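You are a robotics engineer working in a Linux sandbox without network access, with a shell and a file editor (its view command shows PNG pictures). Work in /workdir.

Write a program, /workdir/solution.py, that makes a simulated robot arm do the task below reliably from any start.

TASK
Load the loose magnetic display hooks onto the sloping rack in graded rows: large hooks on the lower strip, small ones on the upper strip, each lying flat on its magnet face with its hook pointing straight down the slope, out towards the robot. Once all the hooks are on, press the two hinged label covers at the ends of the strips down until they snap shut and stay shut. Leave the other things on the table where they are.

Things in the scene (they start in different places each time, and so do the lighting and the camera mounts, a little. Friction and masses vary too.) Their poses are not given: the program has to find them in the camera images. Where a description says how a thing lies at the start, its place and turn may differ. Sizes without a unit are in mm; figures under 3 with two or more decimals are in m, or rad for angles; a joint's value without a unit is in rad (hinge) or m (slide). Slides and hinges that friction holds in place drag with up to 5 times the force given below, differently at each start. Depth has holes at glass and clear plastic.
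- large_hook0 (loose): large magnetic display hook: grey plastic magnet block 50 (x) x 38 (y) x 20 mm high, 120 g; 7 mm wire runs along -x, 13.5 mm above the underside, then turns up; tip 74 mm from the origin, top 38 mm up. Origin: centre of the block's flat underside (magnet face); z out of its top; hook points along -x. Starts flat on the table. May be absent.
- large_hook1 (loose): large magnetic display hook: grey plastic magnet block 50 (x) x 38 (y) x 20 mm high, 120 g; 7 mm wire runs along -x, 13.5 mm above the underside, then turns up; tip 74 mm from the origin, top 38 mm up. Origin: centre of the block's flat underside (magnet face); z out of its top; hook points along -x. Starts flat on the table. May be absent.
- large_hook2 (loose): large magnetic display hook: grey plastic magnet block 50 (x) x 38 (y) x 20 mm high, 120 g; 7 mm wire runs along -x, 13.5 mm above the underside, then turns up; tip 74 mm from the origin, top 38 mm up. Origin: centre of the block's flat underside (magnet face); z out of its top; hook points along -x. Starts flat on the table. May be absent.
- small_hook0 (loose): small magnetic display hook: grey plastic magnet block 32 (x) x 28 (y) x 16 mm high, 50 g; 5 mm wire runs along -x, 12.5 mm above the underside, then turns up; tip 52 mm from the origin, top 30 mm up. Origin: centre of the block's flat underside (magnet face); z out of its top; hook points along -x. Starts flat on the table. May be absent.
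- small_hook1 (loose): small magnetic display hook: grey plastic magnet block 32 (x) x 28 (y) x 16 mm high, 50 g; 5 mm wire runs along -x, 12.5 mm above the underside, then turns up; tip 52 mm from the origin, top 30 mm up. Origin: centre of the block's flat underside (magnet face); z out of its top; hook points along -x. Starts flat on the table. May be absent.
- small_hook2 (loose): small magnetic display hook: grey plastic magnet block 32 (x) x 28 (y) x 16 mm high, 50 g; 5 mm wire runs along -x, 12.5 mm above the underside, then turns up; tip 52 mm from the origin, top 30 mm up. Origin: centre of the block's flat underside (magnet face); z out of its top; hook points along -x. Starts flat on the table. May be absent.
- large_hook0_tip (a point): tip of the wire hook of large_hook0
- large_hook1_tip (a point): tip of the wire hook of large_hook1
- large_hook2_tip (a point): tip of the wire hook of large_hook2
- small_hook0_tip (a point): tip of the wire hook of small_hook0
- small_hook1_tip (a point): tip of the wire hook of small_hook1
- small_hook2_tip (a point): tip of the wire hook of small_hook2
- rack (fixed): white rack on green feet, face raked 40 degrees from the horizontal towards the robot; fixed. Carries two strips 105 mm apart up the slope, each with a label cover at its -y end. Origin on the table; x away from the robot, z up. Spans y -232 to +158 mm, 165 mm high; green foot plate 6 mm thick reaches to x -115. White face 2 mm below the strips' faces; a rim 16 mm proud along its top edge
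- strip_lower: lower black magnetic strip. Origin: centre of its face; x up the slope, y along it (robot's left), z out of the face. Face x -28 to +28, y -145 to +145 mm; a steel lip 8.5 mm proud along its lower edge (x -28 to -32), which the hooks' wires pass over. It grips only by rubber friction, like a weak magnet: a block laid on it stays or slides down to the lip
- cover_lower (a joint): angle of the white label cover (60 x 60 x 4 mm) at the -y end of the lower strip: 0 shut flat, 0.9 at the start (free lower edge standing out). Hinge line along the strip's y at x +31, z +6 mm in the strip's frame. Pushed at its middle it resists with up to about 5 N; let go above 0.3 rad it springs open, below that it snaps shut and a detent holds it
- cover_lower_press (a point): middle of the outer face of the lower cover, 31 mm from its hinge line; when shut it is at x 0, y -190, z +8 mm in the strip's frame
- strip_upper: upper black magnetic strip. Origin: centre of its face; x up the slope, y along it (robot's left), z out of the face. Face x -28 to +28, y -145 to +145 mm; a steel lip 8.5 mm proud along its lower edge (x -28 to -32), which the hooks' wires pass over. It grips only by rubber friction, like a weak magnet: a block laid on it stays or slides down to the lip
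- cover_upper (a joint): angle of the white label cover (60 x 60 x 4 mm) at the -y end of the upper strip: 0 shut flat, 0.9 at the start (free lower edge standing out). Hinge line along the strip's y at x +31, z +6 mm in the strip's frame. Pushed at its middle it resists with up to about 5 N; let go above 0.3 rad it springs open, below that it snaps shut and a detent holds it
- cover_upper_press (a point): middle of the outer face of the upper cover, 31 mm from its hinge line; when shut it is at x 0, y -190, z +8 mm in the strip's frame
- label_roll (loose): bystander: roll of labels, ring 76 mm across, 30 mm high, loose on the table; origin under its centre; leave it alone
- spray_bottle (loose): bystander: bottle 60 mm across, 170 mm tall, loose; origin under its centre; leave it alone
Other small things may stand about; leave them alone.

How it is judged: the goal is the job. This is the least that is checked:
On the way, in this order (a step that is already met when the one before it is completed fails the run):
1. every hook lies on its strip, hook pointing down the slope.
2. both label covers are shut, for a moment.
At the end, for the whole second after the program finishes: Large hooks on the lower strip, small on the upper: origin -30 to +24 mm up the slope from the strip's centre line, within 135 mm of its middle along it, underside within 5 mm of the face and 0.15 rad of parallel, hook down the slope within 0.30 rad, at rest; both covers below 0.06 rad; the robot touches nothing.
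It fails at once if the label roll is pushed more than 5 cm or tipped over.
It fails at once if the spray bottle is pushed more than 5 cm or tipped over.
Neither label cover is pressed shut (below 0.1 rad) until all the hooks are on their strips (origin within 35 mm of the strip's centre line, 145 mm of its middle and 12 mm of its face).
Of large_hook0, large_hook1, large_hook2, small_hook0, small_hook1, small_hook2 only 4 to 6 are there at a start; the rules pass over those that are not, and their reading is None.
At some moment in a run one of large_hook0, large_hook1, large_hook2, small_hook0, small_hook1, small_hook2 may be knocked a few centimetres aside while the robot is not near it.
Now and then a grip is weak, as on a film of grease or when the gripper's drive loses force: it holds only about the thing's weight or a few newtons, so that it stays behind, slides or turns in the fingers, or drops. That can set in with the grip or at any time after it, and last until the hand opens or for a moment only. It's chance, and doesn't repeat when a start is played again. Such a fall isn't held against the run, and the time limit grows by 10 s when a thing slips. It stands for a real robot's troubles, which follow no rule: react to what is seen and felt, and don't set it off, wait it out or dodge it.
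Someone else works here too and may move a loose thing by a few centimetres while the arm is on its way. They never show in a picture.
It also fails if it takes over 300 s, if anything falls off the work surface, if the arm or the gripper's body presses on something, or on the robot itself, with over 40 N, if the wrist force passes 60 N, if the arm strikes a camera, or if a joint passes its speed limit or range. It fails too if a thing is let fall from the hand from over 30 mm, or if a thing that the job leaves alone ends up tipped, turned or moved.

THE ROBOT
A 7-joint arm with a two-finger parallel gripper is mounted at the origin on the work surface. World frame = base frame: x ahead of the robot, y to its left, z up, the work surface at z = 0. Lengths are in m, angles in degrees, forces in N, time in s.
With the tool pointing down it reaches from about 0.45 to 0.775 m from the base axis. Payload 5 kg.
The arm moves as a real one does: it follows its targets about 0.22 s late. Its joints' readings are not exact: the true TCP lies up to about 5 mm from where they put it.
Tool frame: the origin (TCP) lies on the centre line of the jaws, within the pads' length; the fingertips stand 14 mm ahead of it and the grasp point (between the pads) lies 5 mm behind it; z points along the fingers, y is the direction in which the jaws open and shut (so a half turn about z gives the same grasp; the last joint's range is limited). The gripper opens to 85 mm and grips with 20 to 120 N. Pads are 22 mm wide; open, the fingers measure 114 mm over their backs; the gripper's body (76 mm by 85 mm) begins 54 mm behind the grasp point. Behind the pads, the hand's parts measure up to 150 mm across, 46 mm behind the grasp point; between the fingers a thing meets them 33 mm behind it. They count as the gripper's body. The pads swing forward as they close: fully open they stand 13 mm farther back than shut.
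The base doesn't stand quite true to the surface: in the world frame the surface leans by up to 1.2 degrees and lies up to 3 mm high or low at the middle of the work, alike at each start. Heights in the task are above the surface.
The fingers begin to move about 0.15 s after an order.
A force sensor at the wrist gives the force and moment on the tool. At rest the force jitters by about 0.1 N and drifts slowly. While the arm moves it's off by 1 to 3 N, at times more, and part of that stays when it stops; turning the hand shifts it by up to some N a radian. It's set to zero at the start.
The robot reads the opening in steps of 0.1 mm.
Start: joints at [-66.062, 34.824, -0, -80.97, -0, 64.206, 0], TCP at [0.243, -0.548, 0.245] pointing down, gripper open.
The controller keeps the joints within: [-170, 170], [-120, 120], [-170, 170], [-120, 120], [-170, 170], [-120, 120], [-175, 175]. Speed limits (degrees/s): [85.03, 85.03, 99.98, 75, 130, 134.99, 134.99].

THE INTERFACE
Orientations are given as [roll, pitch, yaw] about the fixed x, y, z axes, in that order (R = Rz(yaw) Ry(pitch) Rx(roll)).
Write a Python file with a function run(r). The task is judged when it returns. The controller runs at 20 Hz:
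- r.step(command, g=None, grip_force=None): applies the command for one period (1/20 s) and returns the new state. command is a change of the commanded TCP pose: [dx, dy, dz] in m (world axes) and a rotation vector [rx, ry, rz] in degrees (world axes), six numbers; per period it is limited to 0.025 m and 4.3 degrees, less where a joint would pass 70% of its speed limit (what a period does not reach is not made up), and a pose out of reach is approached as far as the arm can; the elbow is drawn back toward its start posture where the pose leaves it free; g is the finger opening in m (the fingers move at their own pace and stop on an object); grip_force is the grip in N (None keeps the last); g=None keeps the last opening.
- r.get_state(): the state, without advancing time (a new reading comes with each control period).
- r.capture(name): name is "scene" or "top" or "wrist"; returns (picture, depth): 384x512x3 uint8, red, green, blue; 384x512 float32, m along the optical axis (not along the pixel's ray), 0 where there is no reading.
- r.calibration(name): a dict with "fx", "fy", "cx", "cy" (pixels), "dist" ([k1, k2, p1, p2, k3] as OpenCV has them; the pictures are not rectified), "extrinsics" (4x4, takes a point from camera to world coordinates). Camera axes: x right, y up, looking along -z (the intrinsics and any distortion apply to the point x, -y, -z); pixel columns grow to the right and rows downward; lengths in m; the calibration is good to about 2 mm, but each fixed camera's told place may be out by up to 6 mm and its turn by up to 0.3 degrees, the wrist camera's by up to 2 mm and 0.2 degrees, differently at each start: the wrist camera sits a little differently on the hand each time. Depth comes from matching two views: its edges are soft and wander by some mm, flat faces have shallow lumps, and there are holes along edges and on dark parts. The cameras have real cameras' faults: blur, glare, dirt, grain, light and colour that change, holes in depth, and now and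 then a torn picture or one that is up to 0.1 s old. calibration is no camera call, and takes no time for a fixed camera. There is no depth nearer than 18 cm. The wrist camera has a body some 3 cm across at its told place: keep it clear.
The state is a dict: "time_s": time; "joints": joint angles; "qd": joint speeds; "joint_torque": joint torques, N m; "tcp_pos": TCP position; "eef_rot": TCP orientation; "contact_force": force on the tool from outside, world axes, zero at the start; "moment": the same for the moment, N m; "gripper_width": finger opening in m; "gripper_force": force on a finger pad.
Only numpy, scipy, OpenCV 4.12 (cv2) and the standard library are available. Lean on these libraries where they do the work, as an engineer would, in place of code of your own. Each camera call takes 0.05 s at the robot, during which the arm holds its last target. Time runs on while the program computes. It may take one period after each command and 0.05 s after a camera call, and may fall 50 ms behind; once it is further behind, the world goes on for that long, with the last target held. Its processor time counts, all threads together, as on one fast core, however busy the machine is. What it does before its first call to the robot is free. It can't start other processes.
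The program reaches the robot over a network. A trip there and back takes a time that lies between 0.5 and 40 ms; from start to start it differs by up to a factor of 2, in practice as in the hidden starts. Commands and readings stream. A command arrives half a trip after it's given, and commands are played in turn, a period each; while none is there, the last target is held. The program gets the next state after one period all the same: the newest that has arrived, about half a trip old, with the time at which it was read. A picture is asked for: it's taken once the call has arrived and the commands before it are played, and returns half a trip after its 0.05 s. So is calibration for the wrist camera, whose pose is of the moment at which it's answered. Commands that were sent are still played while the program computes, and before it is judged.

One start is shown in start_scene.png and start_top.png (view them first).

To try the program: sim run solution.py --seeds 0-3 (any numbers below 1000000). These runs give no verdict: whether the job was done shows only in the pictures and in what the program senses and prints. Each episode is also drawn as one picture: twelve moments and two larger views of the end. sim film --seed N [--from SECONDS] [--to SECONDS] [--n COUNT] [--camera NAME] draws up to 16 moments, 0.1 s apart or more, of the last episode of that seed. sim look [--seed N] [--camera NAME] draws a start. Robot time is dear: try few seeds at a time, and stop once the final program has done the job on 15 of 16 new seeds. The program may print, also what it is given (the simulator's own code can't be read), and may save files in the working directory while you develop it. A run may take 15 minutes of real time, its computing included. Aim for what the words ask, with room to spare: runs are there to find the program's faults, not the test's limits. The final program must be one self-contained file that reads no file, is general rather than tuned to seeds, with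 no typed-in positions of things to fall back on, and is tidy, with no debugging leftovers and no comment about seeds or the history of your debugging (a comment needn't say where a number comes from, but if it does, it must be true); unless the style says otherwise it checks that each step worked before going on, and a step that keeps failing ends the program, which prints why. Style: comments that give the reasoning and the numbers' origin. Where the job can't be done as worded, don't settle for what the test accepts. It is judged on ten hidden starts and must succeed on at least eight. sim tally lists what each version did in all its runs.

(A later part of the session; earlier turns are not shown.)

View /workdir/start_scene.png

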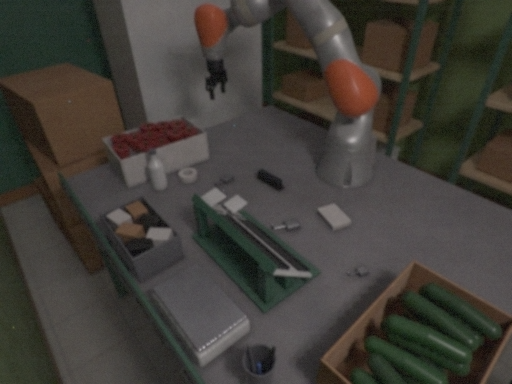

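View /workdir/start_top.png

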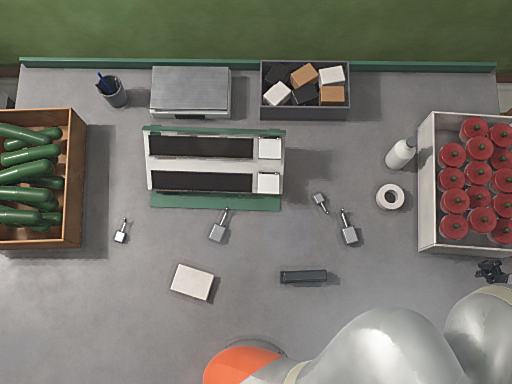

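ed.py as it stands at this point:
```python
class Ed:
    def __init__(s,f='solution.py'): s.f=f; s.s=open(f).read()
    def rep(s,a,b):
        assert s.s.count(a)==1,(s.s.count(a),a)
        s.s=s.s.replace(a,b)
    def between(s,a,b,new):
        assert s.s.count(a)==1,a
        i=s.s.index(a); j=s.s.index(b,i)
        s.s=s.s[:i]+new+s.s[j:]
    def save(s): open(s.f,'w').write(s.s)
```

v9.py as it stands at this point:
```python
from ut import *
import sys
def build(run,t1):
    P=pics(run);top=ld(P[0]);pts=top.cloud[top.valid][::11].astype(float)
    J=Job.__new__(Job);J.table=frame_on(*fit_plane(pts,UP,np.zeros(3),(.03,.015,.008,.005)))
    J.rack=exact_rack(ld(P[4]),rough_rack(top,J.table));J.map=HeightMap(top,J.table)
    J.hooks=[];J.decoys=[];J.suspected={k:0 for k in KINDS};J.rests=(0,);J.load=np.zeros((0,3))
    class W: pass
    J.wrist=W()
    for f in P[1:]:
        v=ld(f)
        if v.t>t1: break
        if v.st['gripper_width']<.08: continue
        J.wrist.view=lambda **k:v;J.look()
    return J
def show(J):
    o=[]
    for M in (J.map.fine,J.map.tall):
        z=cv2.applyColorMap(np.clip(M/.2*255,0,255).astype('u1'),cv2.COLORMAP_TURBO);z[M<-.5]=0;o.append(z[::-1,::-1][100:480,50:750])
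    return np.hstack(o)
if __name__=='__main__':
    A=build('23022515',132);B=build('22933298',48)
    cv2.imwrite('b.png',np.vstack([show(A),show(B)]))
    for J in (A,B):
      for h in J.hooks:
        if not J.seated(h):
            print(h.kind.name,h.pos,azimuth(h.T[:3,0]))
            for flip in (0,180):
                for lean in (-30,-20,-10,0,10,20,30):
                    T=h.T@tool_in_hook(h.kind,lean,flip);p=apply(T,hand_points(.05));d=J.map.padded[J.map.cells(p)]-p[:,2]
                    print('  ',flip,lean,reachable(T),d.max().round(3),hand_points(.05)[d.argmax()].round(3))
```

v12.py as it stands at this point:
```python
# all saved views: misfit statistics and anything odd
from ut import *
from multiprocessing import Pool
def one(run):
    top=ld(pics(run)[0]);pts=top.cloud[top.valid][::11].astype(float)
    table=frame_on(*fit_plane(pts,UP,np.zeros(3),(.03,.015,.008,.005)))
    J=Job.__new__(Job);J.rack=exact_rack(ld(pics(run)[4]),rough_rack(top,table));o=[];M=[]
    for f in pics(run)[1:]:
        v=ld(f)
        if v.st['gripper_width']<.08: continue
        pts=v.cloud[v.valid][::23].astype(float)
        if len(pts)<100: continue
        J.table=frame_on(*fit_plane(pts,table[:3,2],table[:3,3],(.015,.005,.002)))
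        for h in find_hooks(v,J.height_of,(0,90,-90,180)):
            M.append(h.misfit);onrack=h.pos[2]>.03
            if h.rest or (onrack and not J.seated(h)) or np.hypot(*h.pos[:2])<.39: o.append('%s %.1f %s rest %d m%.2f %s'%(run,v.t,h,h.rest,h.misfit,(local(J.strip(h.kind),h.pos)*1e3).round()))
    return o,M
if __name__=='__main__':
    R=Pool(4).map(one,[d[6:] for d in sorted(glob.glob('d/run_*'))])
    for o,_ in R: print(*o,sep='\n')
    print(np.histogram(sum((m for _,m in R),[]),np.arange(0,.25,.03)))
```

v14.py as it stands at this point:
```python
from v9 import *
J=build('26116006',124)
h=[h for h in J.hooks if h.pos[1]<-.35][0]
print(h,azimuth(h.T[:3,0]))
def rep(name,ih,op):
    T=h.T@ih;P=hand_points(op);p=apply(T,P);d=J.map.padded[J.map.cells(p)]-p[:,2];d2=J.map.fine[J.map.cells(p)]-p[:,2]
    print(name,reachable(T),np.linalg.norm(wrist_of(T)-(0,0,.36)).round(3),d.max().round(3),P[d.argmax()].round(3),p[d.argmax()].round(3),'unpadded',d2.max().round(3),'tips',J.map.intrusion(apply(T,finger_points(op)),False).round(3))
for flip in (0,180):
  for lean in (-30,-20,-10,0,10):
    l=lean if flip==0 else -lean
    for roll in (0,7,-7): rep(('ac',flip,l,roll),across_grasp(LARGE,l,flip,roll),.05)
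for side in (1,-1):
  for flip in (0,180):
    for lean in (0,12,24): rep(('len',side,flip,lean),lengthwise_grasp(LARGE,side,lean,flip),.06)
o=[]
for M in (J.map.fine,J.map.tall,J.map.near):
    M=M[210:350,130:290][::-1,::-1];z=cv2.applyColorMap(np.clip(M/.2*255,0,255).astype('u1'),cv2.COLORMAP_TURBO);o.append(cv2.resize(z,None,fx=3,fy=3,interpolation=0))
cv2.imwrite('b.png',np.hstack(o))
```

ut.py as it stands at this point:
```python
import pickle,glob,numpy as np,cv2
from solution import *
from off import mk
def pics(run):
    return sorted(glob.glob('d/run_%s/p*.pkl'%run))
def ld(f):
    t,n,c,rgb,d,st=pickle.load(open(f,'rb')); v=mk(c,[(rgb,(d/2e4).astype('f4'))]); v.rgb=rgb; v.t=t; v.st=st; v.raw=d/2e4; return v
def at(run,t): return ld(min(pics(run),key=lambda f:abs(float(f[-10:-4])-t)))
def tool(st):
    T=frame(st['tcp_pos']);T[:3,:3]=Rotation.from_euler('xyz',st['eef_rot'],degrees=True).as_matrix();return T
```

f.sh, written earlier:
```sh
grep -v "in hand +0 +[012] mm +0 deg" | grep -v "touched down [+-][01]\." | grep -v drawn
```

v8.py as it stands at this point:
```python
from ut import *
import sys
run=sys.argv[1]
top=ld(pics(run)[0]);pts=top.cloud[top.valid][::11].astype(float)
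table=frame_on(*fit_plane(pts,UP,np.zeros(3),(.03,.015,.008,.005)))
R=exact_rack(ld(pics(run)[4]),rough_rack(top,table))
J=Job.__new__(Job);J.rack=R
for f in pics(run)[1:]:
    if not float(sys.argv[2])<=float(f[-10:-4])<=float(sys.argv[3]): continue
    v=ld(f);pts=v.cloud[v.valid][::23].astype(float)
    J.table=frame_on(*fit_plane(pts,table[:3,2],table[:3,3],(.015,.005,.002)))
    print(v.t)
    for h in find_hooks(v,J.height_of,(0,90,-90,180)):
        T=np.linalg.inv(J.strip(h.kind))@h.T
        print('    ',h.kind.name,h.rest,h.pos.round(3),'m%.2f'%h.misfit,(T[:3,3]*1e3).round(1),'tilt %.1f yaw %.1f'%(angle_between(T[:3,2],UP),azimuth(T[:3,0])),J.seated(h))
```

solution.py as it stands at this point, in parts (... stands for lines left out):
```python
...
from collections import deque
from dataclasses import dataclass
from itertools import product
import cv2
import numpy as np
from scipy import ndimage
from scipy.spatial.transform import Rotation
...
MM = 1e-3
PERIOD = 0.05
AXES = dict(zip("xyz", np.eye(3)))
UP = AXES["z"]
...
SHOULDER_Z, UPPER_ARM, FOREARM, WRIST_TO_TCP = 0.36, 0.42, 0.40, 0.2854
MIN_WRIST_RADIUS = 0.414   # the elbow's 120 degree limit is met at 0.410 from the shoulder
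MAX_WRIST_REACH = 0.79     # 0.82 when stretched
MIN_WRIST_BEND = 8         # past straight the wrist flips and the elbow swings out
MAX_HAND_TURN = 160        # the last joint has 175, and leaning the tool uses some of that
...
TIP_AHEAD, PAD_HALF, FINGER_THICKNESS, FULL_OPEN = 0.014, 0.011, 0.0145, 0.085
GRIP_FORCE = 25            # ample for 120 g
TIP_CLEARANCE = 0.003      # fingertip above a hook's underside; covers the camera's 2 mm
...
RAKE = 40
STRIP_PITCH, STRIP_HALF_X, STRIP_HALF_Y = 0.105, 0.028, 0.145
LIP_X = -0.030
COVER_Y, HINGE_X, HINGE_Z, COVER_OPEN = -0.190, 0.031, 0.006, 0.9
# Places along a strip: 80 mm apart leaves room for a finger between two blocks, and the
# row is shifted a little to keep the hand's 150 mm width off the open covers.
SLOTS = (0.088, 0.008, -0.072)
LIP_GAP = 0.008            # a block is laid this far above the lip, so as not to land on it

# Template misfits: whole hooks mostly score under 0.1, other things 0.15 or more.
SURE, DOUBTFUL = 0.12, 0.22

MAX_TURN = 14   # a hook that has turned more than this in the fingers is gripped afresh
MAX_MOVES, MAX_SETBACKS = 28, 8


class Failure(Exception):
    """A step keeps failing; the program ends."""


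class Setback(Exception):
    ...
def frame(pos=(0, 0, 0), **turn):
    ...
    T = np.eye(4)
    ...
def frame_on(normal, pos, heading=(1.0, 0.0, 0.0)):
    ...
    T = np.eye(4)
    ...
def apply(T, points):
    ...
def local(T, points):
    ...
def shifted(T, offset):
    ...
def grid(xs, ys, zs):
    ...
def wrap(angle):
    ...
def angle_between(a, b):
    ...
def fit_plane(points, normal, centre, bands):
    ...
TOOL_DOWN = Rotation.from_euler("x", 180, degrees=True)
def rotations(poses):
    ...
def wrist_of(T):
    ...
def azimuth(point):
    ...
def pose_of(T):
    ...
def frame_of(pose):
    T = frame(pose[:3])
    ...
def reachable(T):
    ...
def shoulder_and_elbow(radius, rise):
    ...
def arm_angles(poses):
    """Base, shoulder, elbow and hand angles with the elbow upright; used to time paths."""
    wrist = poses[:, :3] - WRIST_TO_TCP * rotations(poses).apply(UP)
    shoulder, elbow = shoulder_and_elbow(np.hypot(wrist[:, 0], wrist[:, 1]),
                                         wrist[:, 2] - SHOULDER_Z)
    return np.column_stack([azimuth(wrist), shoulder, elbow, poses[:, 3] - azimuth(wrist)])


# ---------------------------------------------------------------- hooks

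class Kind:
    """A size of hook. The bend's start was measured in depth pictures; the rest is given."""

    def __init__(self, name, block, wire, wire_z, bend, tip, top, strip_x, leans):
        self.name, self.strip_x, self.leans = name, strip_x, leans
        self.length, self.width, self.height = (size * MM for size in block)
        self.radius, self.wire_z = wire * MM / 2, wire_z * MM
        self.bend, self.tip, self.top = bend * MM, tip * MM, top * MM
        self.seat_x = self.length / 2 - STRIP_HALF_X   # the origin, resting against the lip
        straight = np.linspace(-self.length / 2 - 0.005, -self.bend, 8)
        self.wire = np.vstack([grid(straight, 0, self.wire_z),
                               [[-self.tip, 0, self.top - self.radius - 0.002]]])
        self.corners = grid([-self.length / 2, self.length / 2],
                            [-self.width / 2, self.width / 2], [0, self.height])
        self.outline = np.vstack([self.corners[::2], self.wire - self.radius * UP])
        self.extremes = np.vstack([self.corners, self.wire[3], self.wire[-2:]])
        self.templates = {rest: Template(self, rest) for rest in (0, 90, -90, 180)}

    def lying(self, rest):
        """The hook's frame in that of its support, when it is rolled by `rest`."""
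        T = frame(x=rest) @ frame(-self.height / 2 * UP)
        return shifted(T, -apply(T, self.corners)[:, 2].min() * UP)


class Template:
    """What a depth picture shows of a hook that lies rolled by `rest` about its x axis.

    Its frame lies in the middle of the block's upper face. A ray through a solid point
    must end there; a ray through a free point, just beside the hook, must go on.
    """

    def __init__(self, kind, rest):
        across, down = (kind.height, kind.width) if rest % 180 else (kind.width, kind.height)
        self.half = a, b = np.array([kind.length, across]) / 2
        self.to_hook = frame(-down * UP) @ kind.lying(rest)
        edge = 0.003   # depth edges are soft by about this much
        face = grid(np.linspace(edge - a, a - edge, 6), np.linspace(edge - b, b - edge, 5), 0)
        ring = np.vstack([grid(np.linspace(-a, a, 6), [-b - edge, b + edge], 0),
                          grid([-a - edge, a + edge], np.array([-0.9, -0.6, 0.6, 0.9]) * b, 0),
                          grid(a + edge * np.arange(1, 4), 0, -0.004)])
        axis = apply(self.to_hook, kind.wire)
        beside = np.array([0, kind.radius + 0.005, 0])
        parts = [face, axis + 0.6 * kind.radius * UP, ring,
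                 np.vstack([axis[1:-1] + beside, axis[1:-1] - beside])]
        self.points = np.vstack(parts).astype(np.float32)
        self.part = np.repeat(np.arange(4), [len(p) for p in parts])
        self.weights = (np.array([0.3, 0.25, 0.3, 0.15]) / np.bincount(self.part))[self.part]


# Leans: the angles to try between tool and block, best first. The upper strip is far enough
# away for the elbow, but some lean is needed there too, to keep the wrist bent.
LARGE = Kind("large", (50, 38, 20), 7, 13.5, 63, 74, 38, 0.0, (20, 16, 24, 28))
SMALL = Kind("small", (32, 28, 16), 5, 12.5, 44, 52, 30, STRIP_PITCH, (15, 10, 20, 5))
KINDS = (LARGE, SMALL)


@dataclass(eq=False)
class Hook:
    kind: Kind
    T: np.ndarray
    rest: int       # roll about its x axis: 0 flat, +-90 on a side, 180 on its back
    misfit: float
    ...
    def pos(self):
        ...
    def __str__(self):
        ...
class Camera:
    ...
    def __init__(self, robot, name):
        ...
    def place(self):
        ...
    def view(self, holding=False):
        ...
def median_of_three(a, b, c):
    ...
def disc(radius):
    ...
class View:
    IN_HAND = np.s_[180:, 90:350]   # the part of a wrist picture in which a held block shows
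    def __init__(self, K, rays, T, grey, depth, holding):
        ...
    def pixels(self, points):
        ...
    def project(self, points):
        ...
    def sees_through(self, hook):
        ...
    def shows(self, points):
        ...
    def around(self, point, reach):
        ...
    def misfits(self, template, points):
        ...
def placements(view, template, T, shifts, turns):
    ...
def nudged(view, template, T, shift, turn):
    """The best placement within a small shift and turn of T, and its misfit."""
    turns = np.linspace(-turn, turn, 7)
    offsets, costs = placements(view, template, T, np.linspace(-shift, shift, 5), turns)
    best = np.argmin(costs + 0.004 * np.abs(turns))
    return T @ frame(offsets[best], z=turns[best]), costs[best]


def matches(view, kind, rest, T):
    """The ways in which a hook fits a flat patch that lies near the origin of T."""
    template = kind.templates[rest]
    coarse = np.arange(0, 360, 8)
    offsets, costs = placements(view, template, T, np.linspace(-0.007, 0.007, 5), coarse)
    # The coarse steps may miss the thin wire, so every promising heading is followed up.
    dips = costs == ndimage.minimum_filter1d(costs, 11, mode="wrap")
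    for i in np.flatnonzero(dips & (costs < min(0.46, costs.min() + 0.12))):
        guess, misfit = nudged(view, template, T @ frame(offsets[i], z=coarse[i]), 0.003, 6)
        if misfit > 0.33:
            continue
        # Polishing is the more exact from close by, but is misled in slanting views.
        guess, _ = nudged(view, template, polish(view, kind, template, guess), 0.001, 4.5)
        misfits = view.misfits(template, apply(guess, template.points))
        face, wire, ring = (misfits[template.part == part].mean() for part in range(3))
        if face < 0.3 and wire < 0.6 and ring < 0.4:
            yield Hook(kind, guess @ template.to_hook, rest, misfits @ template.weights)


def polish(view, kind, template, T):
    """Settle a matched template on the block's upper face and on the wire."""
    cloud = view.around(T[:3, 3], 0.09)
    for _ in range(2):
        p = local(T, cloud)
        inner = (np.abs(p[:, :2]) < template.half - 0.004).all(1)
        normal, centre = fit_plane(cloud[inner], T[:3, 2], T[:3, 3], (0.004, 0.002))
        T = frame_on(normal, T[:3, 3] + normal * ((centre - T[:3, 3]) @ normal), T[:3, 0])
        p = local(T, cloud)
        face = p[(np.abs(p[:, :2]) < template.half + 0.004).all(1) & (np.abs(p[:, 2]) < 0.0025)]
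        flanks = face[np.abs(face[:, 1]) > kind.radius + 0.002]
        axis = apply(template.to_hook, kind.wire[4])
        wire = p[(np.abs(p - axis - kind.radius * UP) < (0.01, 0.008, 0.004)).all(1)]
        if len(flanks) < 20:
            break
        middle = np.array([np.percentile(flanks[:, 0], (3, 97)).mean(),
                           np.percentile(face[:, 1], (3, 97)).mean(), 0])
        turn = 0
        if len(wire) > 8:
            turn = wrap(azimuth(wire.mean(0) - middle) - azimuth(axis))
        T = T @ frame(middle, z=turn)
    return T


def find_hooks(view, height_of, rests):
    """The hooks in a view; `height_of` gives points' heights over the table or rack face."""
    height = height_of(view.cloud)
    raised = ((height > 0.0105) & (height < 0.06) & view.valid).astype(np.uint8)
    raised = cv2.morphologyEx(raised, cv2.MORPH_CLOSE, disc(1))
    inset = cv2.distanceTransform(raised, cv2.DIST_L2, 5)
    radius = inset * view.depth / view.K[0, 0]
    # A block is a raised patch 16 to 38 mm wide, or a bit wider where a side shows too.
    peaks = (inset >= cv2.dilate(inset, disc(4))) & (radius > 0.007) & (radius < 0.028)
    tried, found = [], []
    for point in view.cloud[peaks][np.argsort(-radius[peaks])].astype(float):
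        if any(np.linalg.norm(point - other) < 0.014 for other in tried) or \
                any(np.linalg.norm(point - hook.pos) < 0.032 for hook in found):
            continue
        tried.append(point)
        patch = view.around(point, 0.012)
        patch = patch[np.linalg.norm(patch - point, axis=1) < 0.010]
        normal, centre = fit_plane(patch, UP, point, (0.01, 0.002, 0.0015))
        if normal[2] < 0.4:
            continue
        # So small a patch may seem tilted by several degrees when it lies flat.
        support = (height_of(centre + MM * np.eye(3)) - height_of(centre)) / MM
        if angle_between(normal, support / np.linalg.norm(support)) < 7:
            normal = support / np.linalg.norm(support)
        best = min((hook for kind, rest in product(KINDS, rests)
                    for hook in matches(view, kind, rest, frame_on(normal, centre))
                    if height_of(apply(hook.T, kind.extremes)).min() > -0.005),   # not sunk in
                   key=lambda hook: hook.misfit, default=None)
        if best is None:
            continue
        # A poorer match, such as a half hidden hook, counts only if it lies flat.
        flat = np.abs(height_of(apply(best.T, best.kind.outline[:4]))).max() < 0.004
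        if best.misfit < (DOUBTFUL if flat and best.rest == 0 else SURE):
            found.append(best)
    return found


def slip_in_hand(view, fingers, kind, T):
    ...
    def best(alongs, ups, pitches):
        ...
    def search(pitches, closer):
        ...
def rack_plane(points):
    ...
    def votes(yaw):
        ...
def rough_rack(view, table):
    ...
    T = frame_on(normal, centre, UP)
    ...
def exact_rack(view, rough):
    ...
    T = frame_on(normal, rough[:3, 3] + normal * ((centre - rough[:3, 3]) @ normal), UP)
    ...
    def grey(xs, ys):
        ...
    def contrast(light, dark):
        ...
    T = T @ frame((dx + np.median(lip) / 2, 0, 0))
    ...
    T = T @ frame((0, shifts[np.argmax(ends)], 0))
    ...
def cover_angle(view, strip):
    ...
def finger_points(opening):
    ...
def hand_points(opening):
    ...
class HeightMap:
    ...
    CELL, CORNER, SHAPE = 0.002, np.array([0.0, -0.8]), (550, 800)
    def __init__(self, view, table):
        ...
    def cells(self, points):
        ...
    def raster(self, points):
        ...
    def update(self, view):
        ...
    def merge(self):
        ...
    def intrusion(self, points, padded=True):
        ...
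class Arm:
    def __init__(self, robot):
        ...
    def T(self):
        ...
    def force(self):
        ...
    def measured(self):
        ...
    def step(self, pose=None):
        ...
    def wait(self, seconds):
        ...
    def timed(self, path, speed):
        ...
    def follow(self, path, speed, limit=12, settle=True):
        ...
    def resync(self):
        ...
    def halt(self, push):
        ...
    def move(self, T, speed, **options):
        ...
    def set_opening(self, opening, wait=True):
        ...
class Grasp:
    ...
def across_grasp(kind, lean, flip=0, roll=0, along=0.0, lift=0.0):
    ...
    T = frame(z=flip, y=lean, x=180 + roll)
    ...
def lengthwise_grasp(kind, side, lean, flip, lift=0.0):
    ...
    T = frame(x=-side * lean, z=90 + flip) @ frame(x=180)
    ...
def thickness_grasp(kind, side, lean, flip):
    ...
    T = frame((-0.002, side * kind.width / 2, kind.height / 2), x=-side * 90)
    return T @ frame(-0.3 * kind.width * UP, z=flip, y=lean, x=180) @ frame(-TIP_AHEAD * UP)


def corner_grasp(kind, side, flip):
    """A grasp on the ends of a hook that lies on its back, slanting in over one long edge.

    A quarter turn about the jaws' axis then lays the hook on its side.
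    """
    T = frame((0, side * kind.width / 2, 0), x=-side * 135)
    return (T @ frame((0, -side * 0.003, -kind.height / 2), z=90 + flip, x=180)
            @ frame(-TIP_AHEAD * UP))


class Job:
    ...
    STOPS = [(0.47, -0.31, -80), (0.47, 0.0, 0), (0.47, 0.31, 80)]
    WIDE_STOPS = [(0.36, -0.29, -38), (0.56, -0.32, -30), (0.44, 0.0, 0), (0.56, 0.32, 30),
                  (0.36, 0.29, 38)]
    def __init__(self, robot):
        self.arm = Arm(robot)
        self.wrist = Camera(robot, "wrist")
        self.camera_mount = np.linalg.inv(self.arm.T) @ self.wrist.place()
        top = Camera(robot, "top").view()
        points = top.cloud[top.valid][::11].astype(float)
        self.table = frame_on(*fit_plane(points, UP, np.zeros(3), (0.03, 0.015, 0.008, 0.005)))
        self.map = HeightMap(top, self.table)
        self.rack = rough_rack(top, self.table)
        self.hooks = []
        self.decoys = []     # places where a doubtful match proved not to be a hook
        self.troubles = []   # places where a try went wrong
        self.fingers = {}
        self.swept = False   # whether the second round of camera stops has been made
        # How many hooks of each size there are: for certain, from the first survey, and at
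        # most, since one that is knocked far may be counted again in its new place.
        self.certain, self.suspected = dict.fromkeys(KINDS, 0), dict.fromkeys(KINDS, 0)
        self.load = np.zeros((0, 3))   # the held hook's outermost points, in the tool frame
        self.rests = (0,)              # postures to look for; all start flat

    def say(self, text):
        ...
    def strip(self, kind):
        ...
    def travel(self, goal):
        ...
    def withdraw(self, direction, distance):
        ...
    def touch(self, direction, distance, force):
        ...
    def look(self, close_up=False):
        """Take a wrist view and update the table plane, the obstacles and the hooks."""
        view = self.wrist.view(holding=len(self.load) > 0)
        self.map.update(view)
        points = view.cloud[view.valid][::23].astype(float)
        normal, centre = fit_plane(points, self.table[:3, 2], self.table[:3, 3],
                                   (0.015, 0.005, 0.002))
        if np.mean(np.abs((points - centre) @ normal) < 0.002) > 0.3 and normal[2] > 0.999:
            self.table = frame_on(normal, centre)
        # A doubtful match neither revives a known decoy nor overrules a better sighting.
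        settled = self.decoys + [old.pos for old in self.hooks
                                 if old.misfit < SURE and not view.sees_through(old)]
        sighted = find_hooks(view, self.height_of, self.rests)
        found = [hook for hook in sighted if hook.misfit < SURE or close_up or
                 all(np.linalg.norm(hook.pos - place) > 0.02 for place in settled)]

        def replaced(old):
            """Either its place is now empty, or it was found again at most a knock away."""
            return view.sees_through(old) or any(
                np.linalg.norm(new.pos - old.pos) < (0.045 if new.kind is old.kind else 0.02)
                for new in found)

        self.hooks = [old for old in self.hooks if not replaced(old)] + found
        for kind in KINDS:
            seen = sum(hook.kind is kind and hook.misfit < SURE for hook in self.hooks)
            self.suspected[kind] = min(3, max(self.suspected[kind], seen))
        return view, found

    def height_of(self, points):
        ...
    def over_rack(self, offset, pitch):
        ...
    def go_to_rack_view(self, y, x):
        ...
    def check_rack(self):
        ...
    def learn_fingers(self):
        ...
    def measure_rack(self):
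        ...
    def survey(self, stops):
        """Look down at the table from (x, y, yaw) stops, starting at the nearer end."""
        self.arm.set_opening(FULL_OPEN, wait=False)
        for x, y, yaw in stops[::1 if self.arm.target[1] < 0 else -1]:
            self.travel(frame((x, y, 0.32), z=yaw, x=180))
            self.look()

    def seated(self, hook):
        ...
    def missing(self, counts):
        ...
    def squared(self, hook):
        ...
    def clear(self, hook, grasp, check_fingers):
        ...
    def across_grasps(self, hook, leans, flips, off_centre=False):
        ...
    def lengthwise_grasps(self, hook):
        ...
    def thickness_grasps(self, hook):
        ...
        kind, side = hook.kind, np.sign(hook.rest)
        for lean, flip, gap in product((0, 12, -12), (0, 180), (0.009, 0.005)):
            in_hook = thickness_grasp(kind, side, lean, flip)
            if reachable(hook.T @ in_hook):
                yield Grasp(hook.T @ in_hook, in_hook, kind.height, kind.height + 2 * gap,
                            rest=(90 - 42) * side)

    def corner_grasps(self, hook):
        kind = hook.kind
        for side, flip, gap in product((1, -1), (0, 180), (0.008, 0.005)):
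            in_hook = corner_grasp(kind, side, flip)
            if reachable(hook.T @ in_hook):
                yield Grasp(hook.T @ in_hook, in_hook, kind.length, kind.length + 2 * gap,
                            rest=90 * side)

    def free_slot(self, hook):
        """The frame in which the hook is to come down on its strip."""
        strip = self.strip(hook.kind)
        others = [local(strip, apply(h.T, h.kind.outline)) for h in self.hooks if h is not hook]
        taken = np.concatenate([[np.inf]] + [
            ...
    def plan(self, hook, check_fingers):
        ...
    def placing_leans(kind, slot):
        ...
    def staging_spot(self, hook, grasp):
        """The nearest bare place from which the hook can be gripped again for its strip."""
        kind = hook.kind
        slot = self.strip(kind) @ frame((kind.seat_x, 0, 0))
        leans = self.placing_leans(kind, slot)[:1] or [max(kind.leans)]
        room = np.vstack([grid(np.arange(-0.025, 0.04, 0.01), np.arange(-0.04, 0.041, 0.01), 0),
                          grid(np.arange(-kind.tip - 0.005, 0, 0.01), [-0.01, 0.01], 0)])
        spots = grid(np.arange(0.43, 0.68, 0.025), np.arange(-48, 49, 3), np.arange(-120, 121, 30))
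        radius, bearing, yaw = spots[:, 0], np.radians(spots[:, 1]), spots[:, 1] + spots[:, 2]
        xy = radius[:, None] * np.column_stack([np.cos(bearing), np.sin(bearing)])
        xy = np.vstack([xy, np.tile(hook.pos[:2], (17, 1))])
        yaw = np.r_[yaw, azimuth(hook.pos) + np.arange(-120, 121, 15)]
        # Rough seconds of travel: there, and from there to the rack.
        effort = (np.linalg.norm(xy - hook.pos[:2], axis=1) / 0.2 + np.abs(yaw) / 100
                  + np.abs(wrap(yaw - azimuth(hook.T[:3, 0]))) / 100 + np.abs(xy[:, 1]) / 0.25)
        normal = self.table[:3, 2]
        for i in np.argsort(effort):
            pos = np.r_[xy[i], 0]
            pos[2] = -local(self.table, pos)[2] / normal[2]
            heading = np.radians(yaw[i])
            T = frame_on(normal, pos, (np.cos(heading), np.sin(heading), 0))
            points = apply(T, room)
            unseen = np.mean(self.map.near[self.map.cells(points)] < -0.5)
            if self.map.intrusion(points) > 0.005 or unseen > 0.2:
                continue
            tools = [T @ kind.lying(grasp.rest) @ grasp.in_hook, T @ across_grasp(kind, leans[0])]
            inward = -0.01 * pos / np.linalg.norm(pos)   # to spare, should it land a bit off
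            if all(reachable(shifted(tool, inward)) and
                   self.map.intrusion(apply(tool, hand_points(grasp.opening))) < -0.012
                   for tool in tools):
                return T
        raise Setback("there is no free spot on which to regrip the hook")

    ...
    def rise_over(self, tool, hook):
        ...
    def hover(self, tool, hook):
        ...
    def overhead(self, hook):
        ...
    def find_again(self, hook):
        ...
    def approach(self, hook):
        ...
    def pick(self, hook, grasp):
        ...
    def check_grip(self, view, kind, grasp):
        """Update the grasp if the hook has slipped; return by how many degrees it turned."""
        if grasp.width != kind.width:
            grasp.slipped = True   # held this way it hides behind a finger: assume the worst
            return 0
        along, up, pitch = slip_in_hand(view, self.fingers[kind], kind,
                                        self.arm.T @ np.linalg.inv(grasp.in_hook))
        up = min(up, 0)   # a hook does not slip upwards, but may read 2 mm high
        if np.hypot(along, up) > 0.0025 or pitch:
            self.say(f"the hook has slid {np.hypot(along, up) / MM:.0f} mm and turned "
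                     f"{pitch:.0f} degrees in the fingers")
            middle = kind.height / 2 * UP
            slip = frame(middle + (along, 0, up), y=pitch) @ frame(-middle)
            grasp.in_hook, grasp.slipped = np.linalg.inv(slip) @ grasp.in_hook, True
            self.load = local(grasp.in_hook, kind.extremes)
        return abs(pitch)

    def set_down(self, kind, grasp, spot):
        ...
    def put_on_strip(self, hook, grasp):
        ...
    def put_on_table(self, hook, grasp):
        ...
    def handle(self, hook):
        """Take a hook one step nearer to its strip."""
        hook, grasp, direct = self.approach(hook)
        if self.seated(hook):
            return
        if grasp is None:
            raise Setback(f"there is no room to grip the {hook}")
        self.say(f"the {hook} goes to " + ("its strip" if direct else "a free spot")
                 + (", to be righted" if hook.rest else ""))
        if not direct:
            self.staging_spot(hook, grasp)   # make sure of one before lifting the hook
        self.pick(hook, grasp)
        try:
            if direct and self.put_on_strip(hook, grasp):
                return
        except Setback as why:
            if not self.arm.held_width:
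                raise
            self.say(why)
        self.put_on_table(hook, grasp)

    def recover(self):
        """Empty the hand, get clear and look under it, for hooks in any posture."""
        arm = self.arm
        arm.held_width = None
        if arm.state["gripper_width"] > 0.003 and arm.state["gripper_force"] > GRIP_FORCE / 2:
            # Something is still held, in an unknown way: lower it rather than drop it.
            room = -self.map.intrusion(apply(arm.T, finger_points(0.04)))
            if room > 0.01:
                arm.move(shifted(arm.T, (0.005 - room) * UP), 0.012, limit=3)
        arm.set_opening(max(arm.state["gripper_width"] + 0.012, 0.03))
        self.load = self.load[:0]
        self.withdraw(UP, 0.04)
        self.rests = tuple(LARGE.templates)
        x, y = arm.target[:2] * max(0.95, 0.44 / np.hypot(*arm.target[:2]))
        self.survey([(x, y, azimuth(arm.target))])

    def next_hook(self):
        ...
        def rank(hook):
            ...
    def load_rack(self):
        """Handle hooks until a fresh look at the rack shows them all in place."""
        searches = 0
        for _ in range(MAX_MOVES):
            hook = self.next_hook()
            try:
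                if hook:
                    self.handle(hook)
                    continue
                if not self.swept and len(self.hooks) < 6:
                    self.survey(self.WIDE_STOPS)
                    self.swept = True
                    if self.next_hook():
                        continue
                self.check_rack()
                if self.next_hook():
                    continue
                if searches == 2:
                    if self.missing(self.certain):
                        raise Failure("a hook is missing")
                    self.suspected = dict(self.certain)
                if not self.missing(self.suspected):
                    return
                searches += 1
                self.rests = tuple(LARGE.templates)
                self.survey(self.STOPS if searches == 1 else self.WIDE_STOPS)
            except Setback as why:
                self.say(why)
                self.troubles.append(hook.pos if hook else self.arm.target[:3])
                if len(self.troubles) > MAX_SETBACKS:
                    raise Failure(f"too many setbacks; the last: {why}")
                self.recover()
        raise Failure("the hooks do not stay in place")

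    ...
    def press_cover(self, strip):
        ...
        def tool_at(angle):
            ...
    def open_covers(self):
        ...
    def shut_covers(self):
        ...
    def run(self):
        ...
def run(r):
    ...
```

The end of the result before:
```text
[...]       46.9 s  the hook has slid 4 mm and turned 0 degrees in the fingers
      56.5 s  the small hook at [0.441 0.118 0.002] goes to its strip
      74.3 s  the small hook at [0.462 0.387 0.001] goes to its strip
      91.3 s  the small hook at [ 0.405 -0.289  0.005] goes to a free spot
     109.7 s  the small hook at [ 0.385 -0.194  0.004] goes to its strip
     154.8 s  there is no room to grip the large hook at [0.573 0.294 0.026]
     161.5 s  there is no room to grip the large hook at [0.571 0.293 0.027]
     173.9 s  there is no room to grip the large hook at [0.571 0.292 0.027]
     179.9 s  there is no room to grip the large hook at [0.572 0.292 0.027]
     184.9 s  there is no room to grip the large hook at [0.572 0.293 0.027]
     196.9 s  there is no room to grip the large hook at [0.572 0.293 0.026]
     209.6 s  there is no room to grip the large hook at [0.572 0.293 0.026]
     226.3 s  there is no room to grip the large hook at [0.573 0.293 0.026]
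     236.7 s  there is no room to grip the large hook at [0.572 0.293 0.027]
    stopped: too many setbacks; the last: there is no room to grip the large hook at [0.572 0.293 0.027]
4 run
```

```bash
cd /workdir; python3 - <<'E'
from ed import Ed
e=Ed();rep=e.rep
rep('''        T = frame(x=rest) @ frame(-self.height / 2 * UP)
        return''','''        # On its back it rests on its tip and on the block's rear edge.
        prop = np.degrees(np.arctan2(self.top - self.height, self.tip + self.length / 2))
        T = frame(y=prop * (rest == 180), x=rest) @ frame(-self.height / 2 * UP)
        return''')
rep("self.to_hook = frame(-down * UP) @ kind.lying(rest)","self.down = down\n        self.to_hook = frame(-down / 2 * UP, x=rest) @ frame(-kind.height / 2 * UP)")
rep('''        best = min((hook for kind, rest in product(KINDS, rests)
''','''        best = min((hook for kind, rest in product(KINDS, RESTS)
                    if -0.005 < height_of(centre) - kind.templates[rest].down < 0.024
''')
rep("def find_hooks(view, height_of, rests):","def find_hooks(view, height_of):")
rep("for rest in (0, 90, -90, 180)}","for rest in RESTS}")
rep("# Template misfits:","RESTS = (0, 90, -90, 180)   # a hook's roll about its x axis: flat, on a side, on its back\n# Template misfits:")
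rep("    rest: int       # roll about its x axis: 0 flat, +-90 on a side, 180 on its back\n","    rest: int\n")
rep("find_hooks(view, self.height_of, self.rests)","find_hooks(view, self.height_of)")
rep("        self.rests = (0,)              # postures to look for; all start flat\n","")
rep("""        self.rests = tuple(LARGE.templates)
        x, y =""","        x, y =")
rep("        self.swept = False   # whether the second round of camera stops has been made\n","        self.stops = list(self.WIDE_STOPS)   # from where the table is still to be searched\n")
e.between("                if not self.swept and","            except Setback as why:\n                self.say(why)\n                self.troubles",'''                if self.stops and len(self.hooks) < 6:
                    self.stops.sort(key=lambda stop: abs(stop[1] - self.arm.target[1]))
                    self.survey([self.stops.pop(0)])
                    continue
                self.check_rack()
                if self.next_hook():
                    continue
                if searches == 2:
                    if self.missing(self.certain):
                        raise Failure("a hook is missing")
                    self.suspected = dict(self.certain)
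                if not self.missing(self.suspected):
                    return
                searches += 1
                self.stops = list(self.STOPS if searches == 1 else self.WIDE_STOPS)
''')
rep("MAX_MOVES, MAX_SETBACKS = 28, 8","MAX_MOVES, MAX_SETBACKS = 40, 8")
rep('''from (x, y, yaw) stops, starting at the nearer end."""''','''from (x, y, yaw) stops."""''')
rep("in stops[::1 if self.arm.target[1] < 0 else -1]:","in stops:")
rep('''    def corner_grasps(self, hook):
        kind = hook.kind
''','''    def corner_grasps(self, hook):
        """For a hook on its back; failing these, it is carried as it is to where there is room."""
        kind = hook.kind
''')
rep('''                            rest=90 * side)

''','''                            rest=90 * side)
        for lean, flip, gap in product((-10, 0, -20, 10, -30, 20), (0, 180), (0.009, 0.006)):
            in_hook = frame(kind.height * UP, x=180) @ across_grasp(kind, lean, flip)
            if reachable(hook.T @ in_hook):
                yield Grasp(hook.T @ in_hook, in_hook, kind.width, kind.width + 2 * gap, rest=180)

''')
rep('''        if grasp.width != kind.width:
            grasp.slipped = True   # held this way it hides behind a finger: assume the worst''','''        if grasp.width != kind.width or grasp.rest:
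            grasp.slipped = True   # only the usual grasp is measured: assume the worst''')
rep('''        leans = self.placing_leans(kind, slot)[:1] or [max(kind.leans)]
''','''        if grasp.rest == 180:
            regrips = [kind.lying(180) @ corner_grasp(kind, *way)
                       for way in product((1, -1), (0, 180))]
        else:
            regrips = [across_grasp(kind, (self.placing_leans(kind, slot) or [max(kind.leans)])[0])]

        def possible(tool):
            inward = -0.01 * tool[:3, 3] / np.linalg.norm(tool[:3, 3])   # should it land a bit off
            return (reachable(tool) and reachable(shifted(tool, inward)) and
                    self.map.intrusion(apply(tool, hand_points(grasp.opening))) < -0.012)

''')
e.between("            tools = [T @ kind.lying","                return T\n",'''            if (possible(T @ kind.lying(grasp.rest) @ grasp.in_hook)
                    and any(possible(T @ regrip) for regrip in regrips)):
''')
rep("from which the hook can be gripped again for its strip.","at which the hook can be put down and gripped again.")
e.save()
E
sed -i 's/,J.height_of,(0,90,-90,180))/,J.height_of)/' v8.py v12.py
cat > prof.py <<'E'
from v9 import *
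import cProfile,pstats
cProfile.run("J=build('26116006',130)",'p.out');pstats.Stats('p.out').sort_stats('cumtime').print_stats(22)
E
OPENBLAS_NUM_THREADS=1 python3 prof.py | cut -c1-130 | tail -28;  OPENBLAS_NUM_THREADS=1 python3 v12.py;awk 'length>100{print FNR}' solution.py
```

```text
   Ordered by: cumulative time
   List reduced from 378 to 22 due to restriction <22>

   ncalls  tottime  percall  cumtime  percall filename:lineno(function)
        1    0.000    0.000    9.937    9.937 {built-in method builtins.exec}
        1    0.000    0.000    9.937    9.937 <string>:1(<module>)
        1    0.008    0.008    9.937    9.937 /workdir/v9.py:3(build)
       15    0.043    0.003    9.401    0.627 /workdir/solution.py:892(look)
       15    0.023    0.002    9.052    0.603 /workdir/solution.py:415(find_hooks)
  936/192    0.002    0.000    8.777    0.046 {built-in method builtins.min}
      262    0.011    0.000    8.776    0.033 /workdir/solution.py:439(<genexpr>)
      891    0.046    0.000    8.596    0.010 /workdir/solution.py:372(matches)
      472    1.385    0.003    4.271    0.009 /workdir/solution.py:391(polish)
     3099    1.275    0.000    3.873    0.001 /workdir/solution.py:353(placements)
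     3571    0.864    0.000    2.211    0.001 /workdir/solution.py:343(misfits)
     2355    0.040    0.000    1.791    0.001 /workdir/solution.py:364(nudged)
    28392    1.380    0.000    1.380    0.000 {method 'reduce' of 'numpy.ufunc' objects}
     6473    0.236    0.000    1.354    0.000 /workdir/solution.py:316(project)
     2827    0.005    0.000    1.273    0.000 {method 'all' of 'numpy.ndarray' objects}
    11940    1.104    0.000    1.104    0.000 /workdir/solution.py:91(local)
     6473    0.446    0.000    1.065    0.000 /workdir/solution.py:309(pixels)
     1200    0.089    0.000    0.495    0.000 /workdir/solution.py:112(fit_plane)
       35    0.014    0.000    0.351    0.010 /workdir/ut.py:6(ld)
     4139    0.026    0.000    0.318    0.000 /workdir/solution.py:100(grid)
      711    0.266    0.000    0.303    0.000 /workdir/solution.py:336(around)



(array([24,  3,  4,  0,  2,  1,  0,  0]), array([0.  , 0.03, 0.06, 0.09, 0.12, 0.15, 0.18, 0.21, 0.24]))
```

```bash
cd /workdir; python3 - <<'E'
from ed import Ed
e=Ed();rep=e.rep
e.between("        guess, misfit = nudged(","\n\n\ndef polish",'''        guess, _ = nudged(view, template, T @ frame(offsets[i], z=coarse[i]), 0.003, 6)
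        if not (part_misfits(guess)[:3] < (0.4, 0.75, 0.45)).all():
            continue
        # Polishing is the more exact from close by, but is misled in slanting views.
        guess, _ = nudged(view, template, polish(view, kind, template, guess), 0.001, 4.5)
        misfits = part_misfits(guess)
        if (misfits[:3] < (0.3, 0.6, 0.4)).all():
            yield Hook(kind, guess @ template.to_hook, rest, misfits @ template.SHARES)''')
rep('''    coarse = np.arange(0, 360, 8)
''','''
    def part_misfits(placed):
        misfits = view.misfits(template, apply(placed, template.points))
        return np.bincount(template.part, misfits) / np.bincount(template.part)

    coarse = np.arange(0, 360, 8)
''')
rep('''must go on.
    """
''','''must go on.
    """
    SHARES = np.array([0.3, 0.25, 0.3, 0.15])   # of the face, the wire and the space round each
''')
rep("(np.array([0.3, 0.25, 0.3, 0.15]) / np.bincount","(self.SHARES / np.bincount")
rep('''    cloud = view.around(T[:3, 3], 0.09)
''','''    cloud = view.around(T[:3, 3], 0.075)
    cloud = cloud[np.abs((cloud - T[:3, 3]) @ T[:3, 2] - wire_level / 2) < 0.008 - wire_level / 2]
''')
rep('''    """Settle a matched template on the block's upper face and on the wire."""
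''','''    """Settle a matched template on the block's upper face and on the wire."""
    axis = apply(template.to_hook, kind.wire[4])
    wire_level = axis[2] + kind.radius
''')
rep("        axis = apply(template.to_hook, kind.wire[4])\n        wire = p","        wire = p")
rep('''best placement within a small shift and turn of T, and its misfit."""''','''best placement within a small shift and turn of T."""''')
rep("z=turns[best]), costs[best]","z=turns[best])")
e.s=e.s.replace("guess, _ = nudged","guess = nudged")
e.save()
E
OPENBLAS_NUM_THREADS=1 python3 prof.py | cut -c1-130 | grep "look\|polish\|placements";  OPENBLAS_NUM_THREADS=1 python3 v12.py; awk 'length>100{print FNR}' solution.py; cat solution.py tail.py > t.py; sim run t.py --seeds 201,202 | sh f.sh
```

```text
       15    0.044    0.003    6.644    0.443 /workdir/solution.py:899(look)
     3093    1.226    0.000    3.689    0.001 /workdir/solution.py:354(placements)
      466    0.391    0.001    1.620    0.003 /workdir/solution.py:396(polish)

(array([24,  3,  4,  0,  2,  1,  0,  0]), array([0.  , 0.03, 0.06, 0.09, 0.12, 0.15, 0.18, 0.21, 0.24]))
seed 201: ran (185.02 s, 6.11 s of it while the program computed)
  peaks (forces smoothed over 0.04 s; joint_speed as a share of its limit): {'wrist_N': 24.86, 'joint_speed': 0.49}; upsets: ['small_hook0 knocked at 11.5 s']
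  printed:
    d/run_27291178
      13.3 s  found 3 large and 3 small hooks
      15.9 s  the large hook at [ 0.371  0.403 -0.   ] goes to a free spot
      29.4 s  the large hook at [ 0.368  0.268 -0.   ] goes to its strip
      46.1 s  the large hook at [ 0.457 -0.063  0.002] goes to its strip
      63.4 s  the large hook at [ 0.446 -0.165  0.003] goes to a free spot
      80.5 s  the large hook at [ 0.427 -0.064  0.002] goes to its strip
      97.3 s  the small hook at [0.456 0.126 0.001] goes to its strip
     114.8 s  the small hook at [0.533 0.4   0.001] goes to its strip
     133.4 s  the small hook at [ 0.363 -0.425  0.005] goes to a free spot
     151.2 s  the small hook at [ 0.377 -0.336  0.004] goes to its strip
     182.9 s  covers (upper, lower): -0.01 rad, -0.00 rad
     182.9 s  done: large at [-2. 87.  0.] mm, large at [ -1. -71.   1.] mm, large at [-3.  7.  1.] mm, small at [-13.  87.   0.] mm, small at [-11.   9.   1.] mm, small at [-10. -71.   1.] mm
    qmin [ -66.   14.  -24. -117.  -36.   10.  -66.] qmax [ 47.  61.  24. -71.  23.  71. 110.]
    F [(25.7, 16), (41.7, 14), (50.5, 21), (58.7, 19), (74.6, 25), (93.1, 20), (110.2, 14), (127.9, 15), (145.3, 13), (165.2, 20)]
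seed 202: stopped at 310.01 s: out of time (310.01 s, 9.58 s of it while the program computed)
  peaks (forces smoothed over 0.04 s; joint_speed as a share of its limit): {'wrist_N': 18.29, 'joint_speed': 0.54}; upsets: ['large_hook2 knocked at 43.1 s']
  printed:
    d/run_27291175
      13.4 s  found 1 large and 3 small hooks
      17.4 s  the large hook at [ 0.436 -0.052  0.004] goes to its strip
      35.2 s  the small hook at [0.482 0.226 0.002] goes to its strip
      53.7 s  the small hook at [0.462 0.387 0.002] goes to its strip
      71.0 s  the small hook at [ 0.404 -0.29   0.005] goes to a free spot
      86.5 s  the small hook at [ 0.405 -0.204  0.005] goes to its strip
     117.5 s  the large hook at [0.572 0.294 0.026] goes to a free spot, to be righted
     136.4 s  the large hook at [0.446 0.097 0.026] goes to a free spot, to be righted
     154.5 s  the large hook at [0.431 0.001 0.027] goes to a free spot, to be righted
     172.9 s  the large hook at [ 0.422 -0.088  0.027] goes to a free spot, to be righted
     191.0 s  the large hook at [0.431 0.002 0.027] goes to a free spot, to be righted
     209.2 s  the large hook at [0.422 0.091 0.026] goes to a free spot, to be righted
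     227.8 s  the large hook at [ 0.429 -0.044  0.027] goes to a free spot, to be righted
     246.1 s  the large hook at [0.429 0.047 0.026] goes to a free spot, to be righted
     264.1 s  the large hook at [0.41  0.135 0.026] goes to a free spot, to be righted
     282.3 s  the large hook at [0.432 0.002 0.027] goes to a free spot, to be righted
     300.7 s  the large hook at [0.421 0.091 0.026] goes to a free spot, to be righted
    qmin [ -68.   11.  -21. -118.  -39.   12. -118.] qmax [ 42.  58.  48. -65.  46.  77. 137.]
    F [(98.8, 18), (182.8, 14), (237.8, 12), (255.9, 14), (274.1, 14)]
2 run
```

```bash
cd /workdir; cat > v14.py <<'E'
from v9 import *
for t in (118,137,155):
  J=build('27291175',t)
  h=[h for h in J.hooks if h.rest][0]
  print(h,azimuth(h.T[:3,0]),angle_between(h.T[:3,2],-UP))
  for side,flip in product((1,-1),(0,180)):
    T=h.T@corner_grasp(LARGE,side,flip);op=.066;P=hand_points(op);p=apply(T,P);d=J.map.padded[J.map.cells(p)]-p[:,2]
    tp=apply(T,finger_points(op));tp=tp[np.abs(local(h.T,tp)[:,1])>.0095];d2=J.map.fine[J.map.cells(tp)]-tp[:,2]
    print('  ',side,flip,reachable(T),d.max().round(3),P[d.argmax()].round(3),local(h.T,p[d.argmax()]).round(3),'tips',d2.max().round(3),local(h.T,tp[d2.argmax()]).round(3))
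E
python3 v14.py; python3 - <<'E'
from ut import *
log=pickle.load(open('d/run_27291178/log.pkl','rb'))
for s,c,g in log:
    if 50.2<s['time_s']<50.9: print(round(s['time_s'],2),(s['tcp_pos']*1e3).round(1),pose_of(tool(s))[3:].round(1),s['contact_force'].round(1),round(s['gripper_width']*1e3,1),round(s['gripper_force'],1))
E
```

```text
large hook at [0.572 0.294 0.026] 43.96375109942573 10.373944059197756
   1 0 True 0.073 [-0.052 -0.019 -0.14 ] [-0.019  0.159 -0.063] tips 0.004 [0.05  0.023 0.018]
   1 180 True 0.133 [ 0.101  0.006 -0.11 ] [-0.006  0.173 -0.007] tips 0.004 [0.05  0.023 0.018]
   -1 0 True 0.004 [ 0.038  0.065 -0.2  ] [ 0.065 -0.192 -0.116] tips 0.003 [ 0.05  -0.023  0.018]
   -1 180 True 0.004 [-0.038 -0.065 -0.2  ] [ 0.065 -0.192 -0.116] tips 0.003 [ 0.049 -0.023  0.018]
large hook at [0.572 0.294 0.026] 43.96375109942573 10.373944059197756
   1 0 True 0.073 [-0.052 -0.019 -0.14 ] [-0.019  0.159 -0.063] tips 0.004 [0.05  0.023 0.018]
   1 180 True 0.133 [ 0.101  0.006 -0.11 ] [-0.006  0.173 -0.007] tips 0.004 [0.05  0.023 0.018]
   -1 0 True 0.004 [ 0.038  0.065 -0.2  ] [ 0.065 -0.192 -0.116] tips 0.003 [ 0.05  -0.023  0.018]
   -1 180 True 0.004 [-0.038 -0.065 -0.2  ] [ 0.065 -0.192 -0.116] tips 0.003 [ 0.049 -0.023  0.018]
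large hook at [0.431 0.001 0.027] -2.557943329148961 10.000966917816031
   1 0 True -0.022 [-0.01   0.055 -0.022] [ 0.055  0.047 -0.009] tips 0.003 [0.05  0.023 0.018]
   1 180 True -0.022 [ 0.01  -0.055 -0.022] [ 0.055  0.047 -0.009] tips 0.003 [0.05  0.023 0.018]
   -1 0 True -0.022 [ 0.01   0.055 -0.022] [ 0.055 -0.047 -0.009] tips 0.003 [ 0.049 -0.023  0.018]
   -1 180 True -0.022 [-0.01  -0.055 -0.022] [ 0.055 -0.047 -0.009] tips 0.003 [ 0.049 -0.023  0.018]
50.25 [456.7 -62.7  25.8] [35.3 19.8 -0.7] [-0.   0.   0.6] 48.0 0.0
50.3 [456.7 -62.7  25.8] [35.3 19.8 -0.7] [-0.  -0.1  0.3] 48.0 0.0
50.35 [456.7 -62.7  25.8] [35.3 19.8 -0.7] [-0.1 -0.3  0.3] 48.0 0.0
50.4 [456.7 -62.7  25.8] [35.3 19.8 -0.7] [-0.1 -0.2  0.4] 48.0 0.0
50.45 [456.7 -62.7  25.8] [35.3 19.8 -0.7] [-0.1 -0.1  0.5] 44.4 0.0
50.5 [456.7 -62.7  25.8] [35.3 19.8 -0.7] [ 2.  -0.3 21.3] 37.4 19.5
50.55 [456.8 -62.7  26. ] [35.3 19.8 -0.7] [-0.2  0.2  5.9] 37.3 24.9
50.6 [456.8 -62.7  26. ] [35.3 19.8 -0.7] [-0.2  0.3  5.9] 37.3 24.8
50.65 [456.8 -62.7  26. ] [35.3 19.8 -0.7] [-0.3  0.3  5.9] 37.3 24.8
50.7 [456.8 -62.7  26. ] [35.3 19.8 -0.7] [-0.   0.3  5.4] 37.3 24.8
50.75 [456.8 -62.7  26. ] [35.3 19.8 -0.7] [0.1 0.  2. ] 37.3 24.8
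50.8 [456.7 -62.7  26.1] [35.3 19.8 -0.7] [-0.2 -0.1 -0.9] 37.3 25.1
50.85 [456.7 -62.7  26.7] [35.3 19.8 -0.7] [-0.1 -0.3 -1.4] 37.3 25.2
```

```bash
cd /workdir; python3 - <<'E'
from ed import Ed
e=Ed();rep=e.rep
rep("(0, -side * 0.003, -kind.height / 2)","(0, side * 0.0045, -kind.height / 2)")
rep('''    A quarter turn about the jaws' axis then lays the hook on its side.
''','''    A quarter turn about the jaws' axis then lays the hook on its side. The pads are a
    little off that edge's middle, to keep their lower corners off the table.
'''.replace("off that edge's middle, to","off centre, to"))
rep("MAX_MOVES, MAX_SETBACKS = 40, 8","MAX_MOVES, MAX_SETBACKS, MAX_DETOURS = 40, 8, 5")
rep('''            if direct and self.put_on_strip(hook, grasp):
                return
''','''            if direct and self.put_on_strip(hook, grasp):
                self.detours = 0
                return
''')
rep('''        self.put_on_table(hook, grasp)

    def recover''','''        self.put_on_table(hook, grasp)
        self.detours += 1
        if self.detours > MAX_DETOURS:
            raise Failure(f"regripping does not get a {hook.kind.name} hook onto its strip")

    def recover''')
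rep("        self.fingers = {}\n","        self.detours = 0     # moves to a free spot since a hook last reached its strip\n        self.fingers = {}\n")
e.save()
E
python3 v14.py | tail -5; sim run solution.py --seeds 202 | grep -v drawn
```

```text
large hook at [0.431 0.001 0.027] -2.557943329148961 10.000966917816031
   1 0 True -0.027 [-0.01   0.055 -0.022] [ 0.055  0.041 -0.014] tips -0.002 [0.044 0.018 0.013]
   1 180 True -0.027 [ 0.01  -0.055 -0.022] [ 0.055  0.041 -0.014] tips -0.002 [0.044 0.018 0.013]
   -1 0 True -0.027 [ 0.01   0.055 -0.022] [ 0.055 -0.041 -0.014] tips -0.002 [ 0.05  -0.018  0.013]
   -1 180 True -0.027 [-0.01  -0.055 -0.022] [ 0.055 -0.041 -0.014] tips -0.002 [ 0.05  -0.018  0.013]
seed 202: ran (211.84 s, 9.21 s of it while the program computed)
  peaks (forces smoothed over 0.04 s; joint_speed as a share of its limit): {'wrist_N': 21.0, 'joint_speed': 0.54}; upsets: ['large_hook2 knocked at 58.9 s']
  printed:
      13.6 s  found 1 large and 3 small hooks
      17.3 s  the large hook at [ 0.435 -0.052  0.004] goes to its strip
      33.3 s  the small hook at [0.482 0.23  0.002] goes to a free spot
      51.3 s  the small hook at [0.441 0.118 0.002] goes to its strip
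      56.9 s  the hook slipped out of the fingers
      63.2 s  the small hook at [0.462 0.387 0.001] goes to its strip
      80.5 s  the small hook at [ 0.405 -0.29   0.005] goes to a free spot
      97.5 s  the small hook at [ 0.405 -0.204  0.005] goes to its strip
     113.4 s  the small hook at [0.441 0.12  0.003] goes to its strip
     145.3 s  the large hook at [0.571 0.294 0.026] goes to a free spot, to be righted
     163.8 s  the large hook at [0.451 0.063 0.021] goes to a free spot, to be righted
     179.3 s  the large hook at [ 0.455 -0.012  0.003] goes to its strip
     209.8 s  covers (upper, lower): -0.01 rad, -0.01 rad
     209.8 s  done: large at [-3. 87.  0.] mm, small at [-11. -70.   0.] mm, small at [-13.  87.   1.] mm, small at [-12.   8.   0.] mm
1 run
```

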